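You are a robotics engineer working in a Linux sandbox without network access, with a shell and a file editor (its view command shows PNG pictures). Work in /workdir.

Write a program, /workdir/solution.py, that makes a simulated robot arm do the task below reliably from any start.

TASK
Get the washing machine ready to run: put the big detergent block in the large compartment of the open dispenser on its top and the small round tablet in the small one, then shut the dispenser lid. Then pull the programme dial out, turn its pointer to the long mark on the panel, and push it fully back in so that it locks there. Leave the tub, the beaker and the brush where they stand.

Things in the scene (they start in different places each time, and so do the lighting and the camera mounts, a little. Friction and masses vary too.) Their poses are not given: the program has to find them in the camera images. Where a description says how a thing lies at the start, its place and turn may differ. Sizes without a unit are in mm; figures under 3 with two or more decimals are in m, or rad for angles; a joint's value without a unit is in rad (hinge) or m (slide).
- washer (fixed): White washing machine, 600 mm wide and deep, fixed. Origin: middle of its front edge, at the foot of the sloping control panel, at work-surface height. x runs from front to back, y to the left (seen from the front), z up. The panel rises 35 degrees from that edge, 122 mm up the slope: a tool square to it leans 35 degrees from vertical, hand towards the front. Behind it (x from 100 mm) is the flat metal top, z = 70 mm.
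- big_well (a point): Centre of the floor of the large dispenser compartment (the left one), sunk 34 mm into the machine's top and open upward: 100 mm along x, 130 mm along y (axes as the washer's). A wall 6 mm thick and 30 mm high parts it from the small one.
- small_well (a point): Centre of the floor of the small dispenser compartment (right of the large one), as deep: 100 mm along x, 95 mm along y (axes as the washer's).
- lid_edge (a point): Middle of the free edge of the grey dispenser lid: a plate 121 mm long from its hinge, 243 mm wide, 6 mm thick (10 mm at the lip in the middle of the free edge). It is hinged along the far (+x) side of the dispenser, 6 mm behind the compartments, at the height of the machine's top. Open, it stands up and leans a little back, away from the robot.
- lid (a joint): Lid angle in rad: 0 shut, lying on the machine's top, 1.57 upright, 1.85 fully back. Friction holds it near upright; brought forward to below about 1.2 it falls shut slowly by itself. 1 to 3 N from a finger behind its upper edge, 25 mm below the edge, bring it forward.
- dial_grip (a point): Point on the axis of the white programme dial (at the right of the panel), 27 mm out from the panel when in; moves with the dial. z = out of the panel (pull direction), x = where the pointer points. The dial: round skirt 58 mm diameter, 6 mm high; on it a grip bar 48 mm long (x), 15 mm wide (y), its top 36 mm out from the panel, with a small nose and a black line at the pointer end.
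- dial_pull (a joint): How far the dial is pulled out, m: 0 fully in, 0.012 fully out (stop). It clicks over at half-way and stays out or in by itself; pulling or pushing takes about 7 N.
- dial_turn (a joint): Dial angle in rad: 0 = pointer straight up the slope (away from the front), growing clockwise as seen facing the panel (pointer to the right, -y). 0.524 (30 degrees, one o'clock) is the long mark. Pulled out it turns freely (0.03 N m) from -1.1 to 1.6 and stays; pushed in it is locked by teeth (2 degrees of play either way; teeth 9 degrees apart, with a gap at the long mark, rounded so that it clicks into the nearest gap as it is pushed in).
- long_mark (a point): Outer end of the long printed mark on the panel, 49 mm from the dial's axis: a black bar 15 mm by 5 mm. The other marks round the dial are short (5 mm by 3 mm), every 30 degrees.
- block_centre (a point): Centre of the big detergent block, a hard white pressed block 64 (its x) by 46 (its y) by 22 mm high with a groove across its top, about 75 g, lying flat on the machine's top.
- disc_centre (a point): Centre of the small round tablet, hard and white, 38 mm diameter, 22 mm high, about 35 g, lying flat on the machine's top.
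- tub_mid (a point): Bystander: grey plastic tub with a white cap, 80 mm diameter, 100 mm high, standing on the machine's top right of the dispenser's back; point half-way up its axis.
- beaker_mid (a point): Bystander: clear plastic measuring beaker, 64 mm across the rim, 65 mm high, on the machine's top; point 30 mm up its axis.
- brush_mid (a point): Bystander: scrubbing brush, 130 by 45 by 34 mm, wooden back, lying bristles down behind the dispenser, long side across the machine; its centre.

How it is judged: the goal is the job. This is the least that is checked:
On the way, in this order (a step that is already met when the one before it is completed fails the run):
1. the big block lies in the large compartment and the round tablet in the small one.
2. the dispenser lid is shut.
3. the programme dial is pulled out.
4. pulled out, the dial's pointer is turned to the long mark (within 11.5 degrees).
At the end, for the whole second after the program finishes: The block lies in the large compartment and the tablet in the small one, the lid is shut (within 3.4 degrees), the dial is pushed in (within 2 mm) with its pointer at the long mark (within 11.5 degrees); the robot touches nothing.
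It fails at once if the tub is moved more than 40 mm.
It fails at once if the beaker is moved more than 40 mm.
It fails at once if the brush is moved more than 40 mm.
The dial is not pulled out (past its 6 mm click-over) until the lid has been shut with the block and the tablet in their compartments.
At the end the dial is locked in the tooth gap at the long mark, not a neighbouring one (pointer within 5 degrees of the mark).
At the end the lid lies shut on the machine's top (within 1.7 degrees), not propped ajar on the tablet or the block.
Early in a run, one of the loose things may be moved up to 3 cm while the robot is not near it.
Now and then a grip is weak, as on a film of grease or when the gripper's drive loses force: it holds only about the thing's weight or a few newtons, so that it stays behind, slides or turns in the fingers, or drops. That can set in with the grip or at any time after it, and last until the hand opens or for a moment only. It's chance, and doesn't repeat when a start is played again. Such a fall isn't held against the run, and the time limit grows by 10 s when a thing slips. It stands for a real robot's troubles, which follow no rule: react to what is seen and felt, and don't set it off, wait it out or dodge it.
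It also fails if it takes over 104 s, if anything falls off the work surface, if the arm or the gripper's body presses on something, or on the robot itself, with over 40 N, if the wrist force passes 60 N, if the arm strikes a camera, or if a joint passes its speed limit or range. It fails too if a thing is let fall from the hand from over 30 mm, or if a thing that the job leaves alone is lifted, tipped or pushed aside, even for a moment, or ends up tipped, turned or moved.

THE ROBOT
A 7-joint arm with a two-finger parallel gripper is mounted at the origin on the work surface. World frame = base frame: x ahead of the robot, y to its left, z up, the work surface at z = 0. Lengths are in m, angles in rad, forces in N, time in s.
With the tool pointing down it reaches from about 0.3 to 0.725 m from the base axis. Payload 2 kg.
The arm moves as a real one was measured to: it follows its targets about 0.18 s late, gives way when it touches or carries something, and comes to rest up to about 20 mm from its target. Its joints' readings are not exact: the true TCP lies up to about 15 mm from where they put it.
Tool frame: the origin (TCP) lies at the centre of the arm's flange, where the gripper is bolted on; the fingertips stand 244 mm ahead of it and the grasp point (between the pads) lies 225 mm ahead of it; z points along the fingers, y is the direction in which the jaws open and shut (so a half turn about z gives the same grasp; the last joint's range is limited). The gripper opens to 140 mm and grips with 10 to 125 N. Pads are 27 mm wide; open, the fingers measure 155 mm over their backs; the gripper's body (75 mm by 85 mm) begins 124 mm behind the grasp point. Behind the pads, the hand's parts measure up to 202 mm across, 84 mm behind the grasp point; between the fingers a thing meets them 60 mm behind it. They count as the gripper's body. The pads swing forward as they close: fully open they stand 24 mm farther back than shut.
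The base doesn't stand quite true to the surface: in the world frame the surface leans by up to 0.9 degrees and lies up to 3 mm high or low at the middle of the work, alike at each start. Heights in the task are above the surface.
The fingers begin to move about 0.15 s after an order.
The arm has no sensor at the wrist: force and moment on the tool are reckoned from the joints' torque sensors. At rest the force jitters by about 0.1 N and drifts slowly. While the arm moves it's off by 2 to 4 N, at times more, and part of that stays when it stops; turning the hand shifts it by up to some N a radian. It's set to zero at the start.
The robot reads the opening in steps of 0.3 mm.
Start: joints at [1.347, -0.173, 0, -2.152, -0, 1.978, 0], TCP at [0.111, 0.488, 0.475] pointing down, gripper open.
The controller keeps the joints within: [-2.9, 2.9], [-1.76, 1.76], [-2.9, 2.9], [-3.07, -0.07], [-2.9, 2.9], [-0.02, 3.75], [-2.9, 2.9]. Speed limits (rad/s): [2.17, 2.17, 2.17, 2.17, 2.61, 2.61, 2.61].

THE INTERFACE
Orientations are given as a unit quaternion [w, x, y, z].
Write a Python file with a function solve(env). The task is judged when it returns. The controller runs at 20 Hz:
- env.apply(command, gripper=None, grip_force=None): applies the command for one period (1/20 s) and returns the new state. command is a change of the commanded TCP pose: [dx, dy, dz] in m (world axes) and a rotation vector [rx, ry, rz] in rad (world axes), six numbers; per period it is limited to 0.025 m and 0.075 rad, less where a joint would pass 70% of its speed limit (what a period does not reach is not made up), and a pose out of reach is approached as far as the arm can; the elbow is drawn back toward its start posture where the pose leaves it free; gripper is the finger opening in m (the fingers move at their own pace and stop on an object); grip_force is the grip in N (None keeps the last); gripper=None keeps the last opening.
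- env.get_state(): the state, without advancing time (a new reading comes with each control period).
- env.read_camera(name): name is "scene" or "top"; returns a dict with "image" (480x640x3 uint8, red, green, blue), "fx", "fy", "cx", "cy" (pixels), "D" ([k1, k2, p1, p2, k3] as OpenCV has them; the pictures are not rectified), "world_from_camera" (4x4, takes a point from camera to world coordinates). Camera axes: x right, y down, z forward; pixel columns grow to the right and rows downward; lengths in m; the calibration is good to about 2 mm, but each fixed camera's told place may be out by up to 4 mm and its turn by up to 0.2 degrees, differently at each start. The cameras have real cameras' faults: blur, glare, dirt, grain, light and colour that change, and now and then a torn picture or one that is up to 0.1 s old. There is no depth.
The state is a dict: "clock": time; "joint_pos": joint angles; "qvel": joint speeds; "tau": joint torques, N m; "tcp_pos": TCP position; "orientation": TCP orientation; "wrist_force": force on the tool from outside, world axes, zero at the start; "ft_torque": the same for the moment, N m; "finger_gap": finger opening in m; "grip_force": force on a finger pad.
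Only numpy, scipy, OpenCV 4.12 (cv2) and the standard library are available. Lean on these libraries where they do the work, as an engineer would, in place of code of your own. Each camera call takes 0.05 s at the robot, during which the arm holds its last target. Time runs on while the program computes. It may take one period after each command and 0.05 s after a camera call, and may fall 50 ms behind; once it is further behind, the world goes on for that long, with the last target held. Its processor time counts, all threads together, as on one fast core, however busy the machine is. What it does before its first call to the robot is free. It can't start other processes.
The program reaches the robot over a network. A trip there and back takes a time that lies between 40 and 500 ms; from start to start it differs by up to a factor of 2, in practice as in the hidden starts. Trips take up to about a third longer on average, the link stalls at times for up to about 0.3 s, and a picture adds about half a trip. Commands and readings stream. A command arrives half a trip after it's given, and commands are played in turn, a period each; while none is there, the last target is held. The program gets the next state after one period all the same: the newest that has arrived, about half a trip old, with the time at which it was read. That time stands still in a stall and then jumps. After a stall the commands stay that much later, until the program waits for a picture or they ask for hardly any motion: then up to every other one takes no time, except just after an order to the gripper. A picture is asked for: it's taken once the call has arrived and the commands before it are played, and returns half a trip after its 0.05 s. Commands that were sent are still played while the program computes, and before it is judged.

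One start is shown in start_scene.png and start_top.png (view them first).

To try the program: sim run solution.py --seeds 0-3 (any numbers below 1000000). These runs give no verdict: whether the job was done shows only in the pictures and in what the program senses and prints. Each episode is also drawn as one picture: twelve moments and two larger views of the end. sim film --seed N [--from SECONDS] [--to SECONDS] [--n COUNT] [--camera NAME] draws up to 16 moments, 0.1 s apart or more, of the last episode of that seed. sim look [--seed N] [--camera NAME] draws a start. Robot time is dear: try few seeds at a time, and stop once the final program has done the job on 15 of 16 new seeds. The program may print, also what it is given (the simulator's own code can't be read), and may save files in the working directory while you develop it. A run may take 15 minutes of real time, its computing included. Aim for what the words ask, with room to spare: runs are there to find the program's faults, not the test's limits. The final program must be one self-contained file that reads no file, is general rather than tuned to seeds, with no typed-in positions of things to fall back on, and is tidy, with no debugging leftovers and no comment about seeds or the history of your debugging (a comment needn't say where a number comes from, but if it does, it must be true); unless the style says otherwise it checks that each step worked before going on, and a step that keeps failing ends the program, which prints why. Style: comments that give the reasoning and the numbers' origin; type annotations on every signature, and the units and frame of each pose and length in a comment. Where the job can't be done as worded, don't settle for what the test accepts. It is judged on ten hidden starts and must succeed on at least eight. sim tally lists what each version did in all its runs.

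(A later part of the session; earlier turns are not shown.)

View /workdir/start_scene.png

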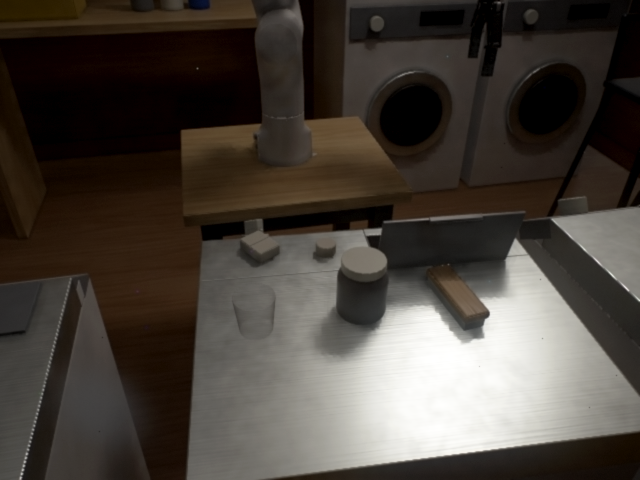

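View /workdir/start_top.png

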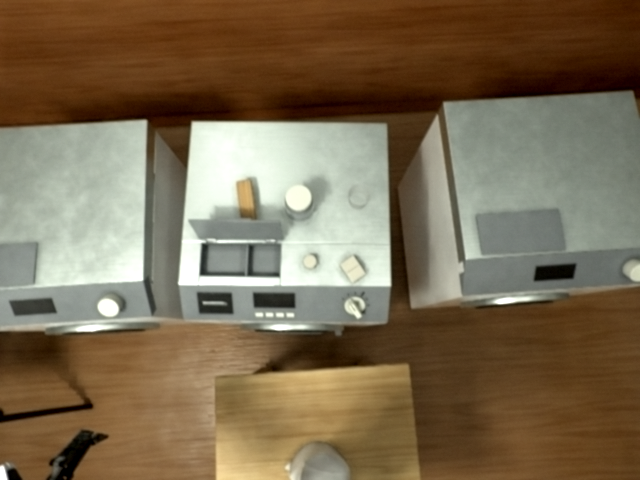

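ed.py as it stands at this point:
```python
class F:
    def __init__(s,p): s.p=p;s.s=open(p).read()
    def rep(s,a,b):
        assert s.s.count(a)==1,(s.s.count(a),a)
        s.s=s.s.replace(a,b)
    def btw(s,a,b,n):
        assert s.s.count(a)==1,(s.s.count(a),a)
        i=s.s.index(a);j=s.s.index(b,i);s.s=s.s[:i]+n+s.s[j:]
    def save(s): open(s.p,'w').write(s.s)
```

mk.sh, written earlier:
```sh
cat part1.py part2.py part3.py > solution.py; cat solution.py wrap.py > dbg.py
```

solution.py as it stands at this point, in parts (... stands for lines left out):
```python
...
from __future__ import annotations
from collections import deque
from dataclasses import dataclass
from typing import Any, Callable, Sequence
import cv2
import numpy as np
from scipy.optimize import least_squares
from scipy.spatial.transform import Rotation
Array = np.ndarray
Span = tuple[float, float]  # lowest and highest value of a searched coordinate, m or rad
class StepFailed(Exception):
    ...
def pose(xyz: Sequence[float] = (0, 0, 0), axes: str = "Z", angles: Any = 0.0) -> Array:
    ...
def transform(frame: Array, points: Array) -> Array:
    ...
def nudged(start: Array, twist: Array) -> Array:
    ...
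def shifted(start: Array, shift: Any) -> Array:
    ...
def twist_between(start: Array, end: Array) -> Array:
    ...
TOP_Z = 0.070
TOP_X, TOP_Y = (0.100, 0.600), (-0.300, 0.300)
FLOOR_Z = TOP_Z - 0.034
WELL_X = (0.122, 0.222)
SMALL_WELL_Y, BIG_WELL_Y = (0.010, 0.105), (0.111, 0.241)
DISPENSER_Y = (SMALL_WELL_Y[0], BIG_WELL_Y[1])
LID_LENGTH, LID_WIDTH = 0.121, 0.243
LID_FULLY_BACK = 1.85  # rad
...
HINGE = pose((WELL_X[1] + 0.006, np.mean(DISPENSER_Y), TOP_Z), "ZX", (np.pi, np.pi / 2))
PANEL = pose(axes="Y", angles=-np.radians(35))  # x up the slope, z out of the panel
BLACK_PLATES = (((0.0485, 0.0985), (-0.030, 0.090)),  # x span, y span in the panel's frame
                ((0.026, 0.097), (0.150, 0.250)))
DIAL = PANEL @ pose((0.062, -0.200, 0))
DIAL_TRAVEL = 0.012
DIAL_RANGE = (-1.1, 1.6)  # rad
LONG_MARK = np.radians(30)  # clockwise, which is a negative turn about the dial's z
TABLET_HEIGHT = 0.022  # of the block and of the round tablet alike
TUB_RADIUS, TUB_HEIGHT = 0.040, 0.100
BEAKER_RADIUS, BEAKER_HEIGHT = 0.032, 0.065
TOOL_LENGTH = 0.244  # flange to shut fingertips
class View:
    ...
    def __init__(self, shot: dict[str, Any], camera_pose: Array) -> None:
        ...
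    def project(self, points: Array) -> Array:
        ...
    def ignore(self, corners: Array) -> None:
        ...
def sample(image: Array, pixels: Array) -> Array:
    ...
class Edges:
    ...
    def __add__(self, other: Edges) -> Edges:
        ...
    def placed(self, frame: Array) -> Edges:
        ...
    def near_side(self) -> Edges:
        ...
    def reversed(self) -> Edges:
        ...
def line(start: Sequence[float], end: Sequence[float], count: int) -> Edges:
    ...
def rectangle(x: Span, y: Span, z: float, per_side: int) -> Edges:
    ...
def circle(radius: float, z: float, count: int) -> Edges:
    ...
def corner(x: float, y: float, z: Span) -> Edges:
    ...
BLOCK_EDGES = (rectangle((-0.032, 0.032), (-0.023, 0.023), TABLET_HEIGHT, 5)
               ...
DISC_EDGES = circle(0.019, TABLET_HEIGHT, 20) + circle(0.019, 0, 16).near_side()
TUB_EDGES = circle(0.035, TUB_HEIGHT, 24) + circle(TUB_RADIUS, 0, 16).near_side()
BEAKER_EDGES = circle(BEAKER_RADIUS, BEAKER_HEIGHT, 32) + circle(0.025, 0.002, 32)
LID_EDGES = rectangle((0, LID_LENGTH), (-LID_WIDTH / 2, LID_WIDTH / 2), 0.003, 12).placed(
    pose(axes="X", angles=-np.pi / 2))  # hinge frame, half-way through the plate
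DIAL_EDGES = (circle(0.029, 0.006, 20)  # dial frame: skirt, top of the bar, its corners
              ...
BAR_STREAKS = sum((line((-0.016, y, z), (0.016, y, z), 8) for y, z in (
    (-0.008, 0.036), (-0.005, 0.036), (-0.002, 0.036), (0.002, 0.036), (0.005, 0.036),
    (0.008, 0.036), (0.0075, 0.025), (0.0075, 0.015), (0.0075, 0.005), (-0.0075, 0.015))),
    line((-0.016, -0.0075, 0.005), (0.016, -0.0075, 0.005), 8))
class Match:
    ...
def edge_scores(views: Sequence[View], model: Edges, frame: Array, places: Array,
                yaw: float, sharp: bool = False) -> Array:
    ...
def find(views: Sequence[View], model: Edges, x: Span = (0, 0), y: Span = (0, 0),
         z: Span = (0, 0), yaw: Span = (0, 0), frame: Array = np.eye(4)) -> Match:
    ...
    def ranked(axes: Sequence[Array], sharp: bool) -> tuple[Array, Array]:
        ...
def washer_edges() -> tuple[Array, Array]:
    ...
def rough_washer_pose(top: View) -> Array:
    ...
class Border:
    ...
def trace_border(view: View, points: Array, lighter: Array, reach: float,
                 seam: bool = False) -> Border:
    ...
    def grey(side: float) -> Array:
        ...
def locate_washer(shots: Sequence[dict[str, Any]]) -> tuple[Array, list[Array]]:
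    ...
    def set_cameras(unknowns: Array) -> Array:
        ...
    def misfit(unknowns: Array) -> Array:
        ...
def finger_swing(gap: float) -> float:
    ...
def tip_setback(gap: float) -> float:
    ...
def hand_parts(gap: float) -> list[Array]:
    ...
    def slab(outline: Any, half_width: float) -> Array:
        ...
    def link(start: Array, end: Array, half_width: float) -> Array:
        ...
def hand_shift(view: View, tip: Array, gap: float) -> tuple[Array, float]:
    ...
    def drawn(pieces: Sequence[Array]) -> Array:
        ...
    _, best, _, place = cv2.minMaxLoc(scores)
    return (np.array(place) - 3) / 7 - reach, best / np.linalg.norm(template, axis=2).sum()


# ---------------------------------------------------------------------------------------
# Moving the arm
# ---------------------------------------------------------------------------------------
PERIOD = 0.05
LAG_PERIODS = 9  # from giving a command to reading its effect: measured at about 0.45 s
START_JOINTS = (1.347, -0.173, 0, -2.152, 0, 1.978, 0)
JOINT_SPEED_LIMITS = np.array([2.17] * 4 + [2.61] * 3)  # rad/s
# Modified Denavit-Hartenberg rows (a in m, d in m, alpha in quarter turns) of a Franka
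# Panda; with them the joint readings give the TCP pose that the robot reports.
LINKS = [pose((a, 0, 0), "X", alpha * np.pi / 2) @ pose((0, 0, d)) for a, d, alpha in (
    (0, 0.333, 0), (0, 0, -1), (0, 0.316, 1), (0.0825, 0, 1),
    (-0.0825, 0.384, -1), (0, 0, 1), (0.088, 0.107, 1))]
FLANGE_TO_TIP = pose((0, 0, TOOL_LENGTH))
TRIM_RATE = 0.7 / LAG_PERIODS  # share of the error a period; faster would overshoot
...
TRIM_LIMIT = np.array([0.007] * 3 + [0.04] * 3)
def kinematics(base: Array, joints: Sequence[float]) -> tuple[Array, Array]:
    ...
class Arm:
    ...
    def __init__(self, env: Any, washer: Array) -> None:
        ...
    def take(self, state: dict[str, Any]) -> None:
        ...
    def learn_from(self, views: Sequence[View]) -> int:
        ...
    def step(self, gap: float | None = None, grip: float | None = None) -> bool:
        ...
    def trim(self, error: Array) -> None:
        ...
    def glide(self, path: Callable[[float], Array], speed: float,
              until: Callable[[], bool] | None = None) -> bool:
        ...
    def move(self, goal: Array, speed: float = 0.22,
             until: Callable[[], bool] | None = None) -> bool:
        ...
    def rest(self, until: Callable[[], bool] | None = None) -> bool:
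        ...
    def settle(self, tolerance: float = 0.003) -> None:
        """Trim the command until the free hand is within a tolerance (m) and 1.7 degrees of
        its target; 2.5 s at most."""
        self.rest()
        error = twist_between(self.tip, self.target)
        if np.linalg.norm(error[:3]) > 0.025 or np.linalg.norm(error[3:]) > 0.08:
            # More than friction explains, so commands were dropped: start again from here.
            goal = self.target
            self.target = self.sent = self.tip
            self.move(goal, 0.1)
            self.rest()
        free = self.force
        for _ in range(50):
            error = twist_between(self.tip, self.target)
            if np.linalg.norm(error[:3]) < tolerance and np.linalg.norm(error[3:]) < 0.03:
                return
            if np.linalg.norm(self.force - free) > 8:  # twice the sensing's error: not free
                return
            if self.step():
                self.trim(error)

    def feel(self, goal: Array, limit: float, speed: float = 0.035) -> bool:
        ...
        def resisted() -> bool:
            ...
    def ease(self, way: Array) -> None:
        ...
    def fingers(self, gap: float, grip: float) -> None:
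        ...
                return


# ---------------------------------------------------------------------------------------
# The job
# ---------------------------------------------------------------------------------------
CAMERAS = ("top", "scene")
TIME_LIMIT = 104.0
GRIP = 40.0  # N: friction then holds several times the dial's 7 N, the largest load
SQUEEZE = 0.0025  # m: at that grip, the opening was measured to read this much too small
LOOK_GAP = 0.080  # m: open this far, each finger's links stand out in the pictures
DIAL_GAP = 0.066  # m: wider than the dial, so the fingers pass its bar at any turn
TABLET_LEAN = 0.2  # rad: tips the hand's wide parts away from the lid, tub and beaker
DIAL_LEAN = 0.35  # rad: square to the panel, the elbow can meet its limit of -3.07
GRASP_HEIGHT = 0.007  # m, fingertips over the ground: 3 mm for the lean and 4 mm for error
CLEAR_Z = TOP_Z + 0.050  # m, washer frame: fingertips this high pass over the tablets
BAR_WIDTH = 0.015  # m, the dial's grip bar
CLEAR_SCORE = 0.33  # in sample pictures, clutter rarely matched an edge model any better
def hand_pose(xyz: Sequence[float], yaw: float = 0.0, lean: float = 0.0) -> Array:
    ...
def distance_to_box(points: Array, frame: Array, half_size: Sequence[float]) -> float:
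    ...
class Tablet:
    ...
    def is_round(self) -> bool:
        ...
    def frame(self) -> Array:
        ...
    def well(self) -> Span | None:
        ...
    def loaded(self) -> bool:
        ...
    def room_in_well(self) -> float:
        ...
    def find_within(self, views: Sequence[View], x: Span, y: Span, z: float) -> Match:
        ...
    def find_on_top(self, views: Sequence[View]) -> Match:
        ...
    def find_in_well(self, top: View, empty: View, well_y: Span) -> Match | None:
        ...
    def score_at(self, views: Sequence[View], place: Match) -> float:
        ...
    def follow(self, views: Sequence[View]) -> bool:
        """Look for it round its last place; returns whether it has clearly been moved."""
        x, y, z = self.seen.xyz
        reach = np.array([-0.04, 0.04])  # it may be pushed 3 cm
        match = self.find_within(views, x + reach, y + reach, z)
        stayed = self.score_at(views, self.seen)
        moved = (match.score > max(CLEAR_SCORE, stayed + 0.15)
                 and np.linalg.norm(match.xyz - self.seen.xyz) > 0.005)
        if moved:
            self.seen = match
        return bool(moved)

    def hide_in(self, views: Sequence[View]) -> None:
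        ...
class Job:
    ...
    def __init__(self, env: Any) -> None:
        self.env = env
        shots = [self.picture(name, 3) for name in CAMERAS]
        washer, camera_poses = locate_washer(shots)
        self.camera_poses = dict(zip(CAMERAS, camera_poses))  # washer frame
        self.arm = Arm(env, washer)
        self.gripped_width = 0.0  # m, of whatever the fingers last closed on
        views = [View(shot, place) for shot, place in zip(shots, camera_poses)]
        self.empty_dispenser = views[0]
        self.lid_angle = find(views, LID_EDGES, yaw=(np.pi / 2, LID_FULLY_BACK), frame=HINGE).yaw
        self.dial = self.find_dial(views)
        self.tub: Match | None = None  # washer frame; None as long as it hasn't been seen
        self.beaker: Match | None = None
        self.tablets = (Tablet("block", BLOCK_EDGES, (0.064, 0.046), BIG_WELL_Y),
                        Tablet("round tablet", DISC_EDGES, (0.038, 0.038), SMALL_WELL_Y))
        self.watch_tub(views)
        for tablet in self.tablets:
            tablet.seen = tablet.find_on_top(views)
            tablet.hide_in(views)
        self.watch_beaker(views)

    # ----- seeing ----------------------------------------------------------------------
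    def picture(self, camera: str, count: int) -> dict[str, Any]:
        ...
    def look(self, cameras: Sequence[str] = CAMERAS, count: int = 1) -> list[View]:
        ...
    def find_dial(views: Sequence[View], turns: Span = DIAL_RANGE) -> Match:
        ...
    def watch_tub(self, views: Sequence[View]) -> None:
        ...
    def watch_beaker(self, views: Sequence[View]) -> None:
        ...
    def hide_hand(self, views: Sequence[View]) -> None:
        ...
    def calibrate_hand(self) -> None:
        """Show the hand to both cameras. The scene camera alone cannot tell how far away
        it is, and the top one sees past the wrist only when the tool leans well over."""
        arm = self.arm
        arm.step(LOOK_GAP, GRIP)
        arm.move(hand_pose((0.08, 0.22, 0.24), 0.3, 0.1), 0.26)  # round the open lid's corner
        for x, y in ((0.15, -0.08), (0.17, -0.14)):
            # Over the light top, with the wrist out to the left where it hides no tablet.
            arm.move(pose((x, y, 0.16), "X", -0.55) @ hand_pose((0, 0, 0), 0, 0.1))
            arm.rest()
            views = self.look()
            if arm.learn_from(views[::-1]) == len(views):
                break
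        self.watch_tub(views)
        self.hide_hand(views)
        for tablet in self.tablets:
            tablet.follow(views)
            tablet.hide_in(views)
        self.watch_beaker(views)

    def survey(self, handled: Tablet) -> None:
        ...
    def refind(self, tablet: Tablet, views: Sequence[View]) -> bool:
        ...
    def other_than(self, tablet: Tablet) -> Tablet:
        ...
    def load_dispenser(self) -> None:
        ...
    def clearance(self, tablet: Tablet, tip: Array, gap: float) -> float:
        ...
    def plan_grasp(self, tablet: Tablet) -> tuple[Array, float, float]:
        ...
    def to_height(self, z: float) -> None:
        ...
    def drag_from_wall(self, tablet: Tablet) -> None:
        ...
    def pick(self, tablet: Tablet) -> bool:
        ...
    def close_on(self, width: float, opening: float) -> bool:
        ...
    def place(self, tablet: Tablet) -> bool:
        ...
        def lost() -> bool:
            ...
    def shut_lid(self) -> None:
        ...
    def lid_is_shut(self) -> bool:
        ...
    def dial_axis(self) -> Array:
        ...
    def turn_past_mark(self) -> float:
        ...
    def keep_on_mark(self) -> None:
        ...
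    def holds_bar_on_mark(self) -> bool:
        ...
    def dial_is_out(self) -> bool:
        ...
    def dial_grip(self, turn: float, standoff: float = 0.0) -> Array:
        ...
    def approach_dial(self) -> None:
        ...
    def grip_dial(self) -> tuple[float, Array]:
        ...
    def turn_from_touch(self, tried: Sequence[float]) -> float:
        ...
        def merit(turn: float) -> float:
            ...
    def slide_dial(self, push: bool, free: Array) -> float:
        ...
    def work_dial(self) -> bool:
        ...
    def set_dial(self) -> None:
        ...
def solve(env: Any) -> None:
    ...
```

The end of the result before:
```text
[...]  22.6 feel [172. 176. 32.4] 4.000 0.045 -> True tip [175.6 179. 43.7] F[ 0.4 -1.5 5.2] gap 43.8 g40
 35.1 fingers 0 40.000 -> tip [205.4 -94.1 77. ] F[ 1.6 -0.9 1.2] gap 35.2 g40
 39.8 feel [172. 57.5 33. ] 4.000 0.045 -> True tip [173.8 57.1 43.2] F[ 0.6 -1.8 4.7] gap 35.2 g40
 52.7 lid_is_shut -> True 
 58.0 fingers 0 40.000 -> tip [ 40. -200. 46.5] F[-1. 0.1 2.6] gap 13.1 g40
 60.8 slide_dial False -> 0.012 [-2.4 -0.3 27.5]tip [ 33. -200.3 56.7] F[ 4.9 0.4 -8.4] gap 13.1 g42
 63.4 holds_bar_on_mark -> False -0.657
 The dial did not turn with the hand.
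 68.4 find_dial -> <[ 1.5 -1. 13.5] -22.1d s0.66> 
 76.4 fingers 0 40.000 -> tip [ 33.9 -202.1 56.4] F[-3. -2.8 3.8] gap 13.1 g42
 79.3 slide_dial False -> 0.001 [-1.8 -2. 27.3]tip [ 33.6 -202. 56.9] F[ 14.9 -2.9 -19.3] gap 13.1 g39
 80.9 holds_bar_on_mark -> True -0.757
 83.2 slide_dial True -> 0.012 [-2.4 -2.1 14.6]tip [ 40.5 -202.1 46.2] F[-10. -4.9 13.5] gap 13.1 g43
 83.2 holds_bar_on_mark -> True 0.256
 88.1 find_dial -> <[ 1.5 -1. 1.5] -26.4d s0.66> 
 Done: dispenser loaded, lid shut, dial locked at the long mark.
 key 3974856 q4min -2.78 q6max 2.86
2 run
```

```bash
cd /workdir; python3 - <<'E'
from ed import F
f=F('part2.py')
f.rep('''        if np.linalg.norm(error[:3]) > 0.025 or np.linalg.norm(error[3:]) > 0.08:
            # More than friction explains, so commands were dropped: start again from here.
''','''        far_off = np.linalg.norm(error[:3]) > 0.025 or np.linalg.norm(error[3:]) > 0.08
        if far_off and np.linalg.norm(self.force) < 12:
            # Neither friction nor an obstacle explains that, so commands were dropped.
''')
f.save()
f=F('part3.py')
f.rep('''        moved = (match.score > max(CLEAR_SCORE, stayed + 0.15)
''','''        clear = CLEAR_SCORE + 0.1 * (len(views) == 1)  # one view is more easily fooled
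        moved = (match.score > max(clear, stayed + 0.15)
''')
f.rep('''            tablet.seen = tablet.find_on_top(views)
''','''            tablet.seen = tablet.find_on_top(views)
            # A faint match is still worth a try, since the grip's width will test it.
            if tablet.seen.score < 0.25:
                raise StepFailed(f"the {tablet.name} cannot be seen on the machine's top")
''')
f.rep('''        for x, y in ((0.15, -0.08)''','''        sightings = 0
        for x, y in ((0.15, -0.08)''')
f.rep('''            if arm.learn_from(views[::-1]) == len(views):
                break
''','''            sightings += arm.learn_from(views[::-1])
            if sightings >= len(views):
                break
        if not sightings:
            raise StepFailed("the cameras do not show the hand where the joints put it")
''')
f.rep("TIME_LIMIT = 104.0\n","TIME_LIMIT = 104.0  # s\n")
f.save()
f=F('part2.py');f.rep("PERIOD = 0.05\n","PERIOD = 0.05  # s\n");f.save()
E
sh mk.sh; md5sum solution.py; sim run solution.py --seeds 100-107 | tee fin1.txt
```

```text
638a3c5af482b52c49646bab74630068  solution.py
seed 100: ran (67.27 s, 1.32 s of it while the program computed)
  peaks (forces smoothed over 0.04 s; joint_speed as a share of its limit): {'wrist_N': 22.67, 'joint_speed': 0.44}
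  printed:
    Done: dispenser loaded, lid shut, dial locked at the long mark.
seed 101: ran (72.19 s, 1.31 s of it while the program computed)
  peaks (forces smoothed over 0.04 s; joint_speed as a share of its limit): {'wrist_N': 21.82, 'joint_speed': 0.41}
  printed:
    Done: dispenser loaded, lid shut, dial locked at the long mark.
seed 102: ran (75.82 s, 1.26 s of it while the program computed)
  peaks (forces smoothed over 0.04 s; joint_speed as a share of its limit): {'wrist_N': 29.33, 'joint_speed': 0.45}
  printed:
    Done: dispenser loaded, lid shut, dial locked at the long mark.
seed 103: ran (70.34 s, 1.18 s of it while the program computed)
  peaks (forces smoothed over 0.04 s; joint_speed as a share of its limit): {'wrist_N': 22.42, 'joint_speed': 0.41}
  printed:
    Done: dispenser loaded, lid shut, dial locked at the long mark.
seed 104: ran (69.1 s, 1.23 s of it while the program computed)
  peaks (forces smoothed over 0.04 s; joint_speed as a share of its limit): {'wrist_N': 24.95, 'joint_speed': 0.44}
  printed:
    Done: dispenser loaded, lid shut, dial locked at the long mark.
seed 105: ran (70.93 s, 1.31 s of it while the program computed)
  peaks (forces smoothed over 0.04 s; joint_speed as a share of its limit): {'wrist_N': 21.18, 'joint_speed': 0.4}
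  printed:
    Done: dispenser loaded, lid shut, dial locked at the long mark.
seed 106: ran (67.97 s, 1.23 s of it while the program computed)
  peaks (forces smoothed over 0.04 s; joint_speed as a share of its limit): {'wrist_N': 26.79, 'joint_speed': 0.41}
  printed:
    Done: dispenser loaded, lid shut, dial locked at the long mark.
seed 107: ran (67.65 s, 1.27 s of it while the program computed)
  peaks (forces smoothed over 0.04 s; joint_speed as a share of its limit): {'wrist_N': 23.18, 'joint_speed': 0.44}
  printed:
    Done: dispenser loaded, lid shut, dial locked at the long mark.
seed 100 drawn, picture: /workdir/pics/film_49_100.png
seed 101 drawn, picture: /workdir/pics/film_49_101.png
seed 102 drawn, picture: /workdir/pics/film_49_102.png
seed 103 drawn, picture: /workdir/pics/film_49_103.png
seed 104 drawn, picture: /workdir/pics/film_49_104.png
seed 105 drawn, picture: /workdir/pics/film_49_105.png
seed 106 drawn, picture: /workdir/pics/film_49_106.png
seed 107 drawn, picture: /workdir/pics/film_49_107.png
8 run
```

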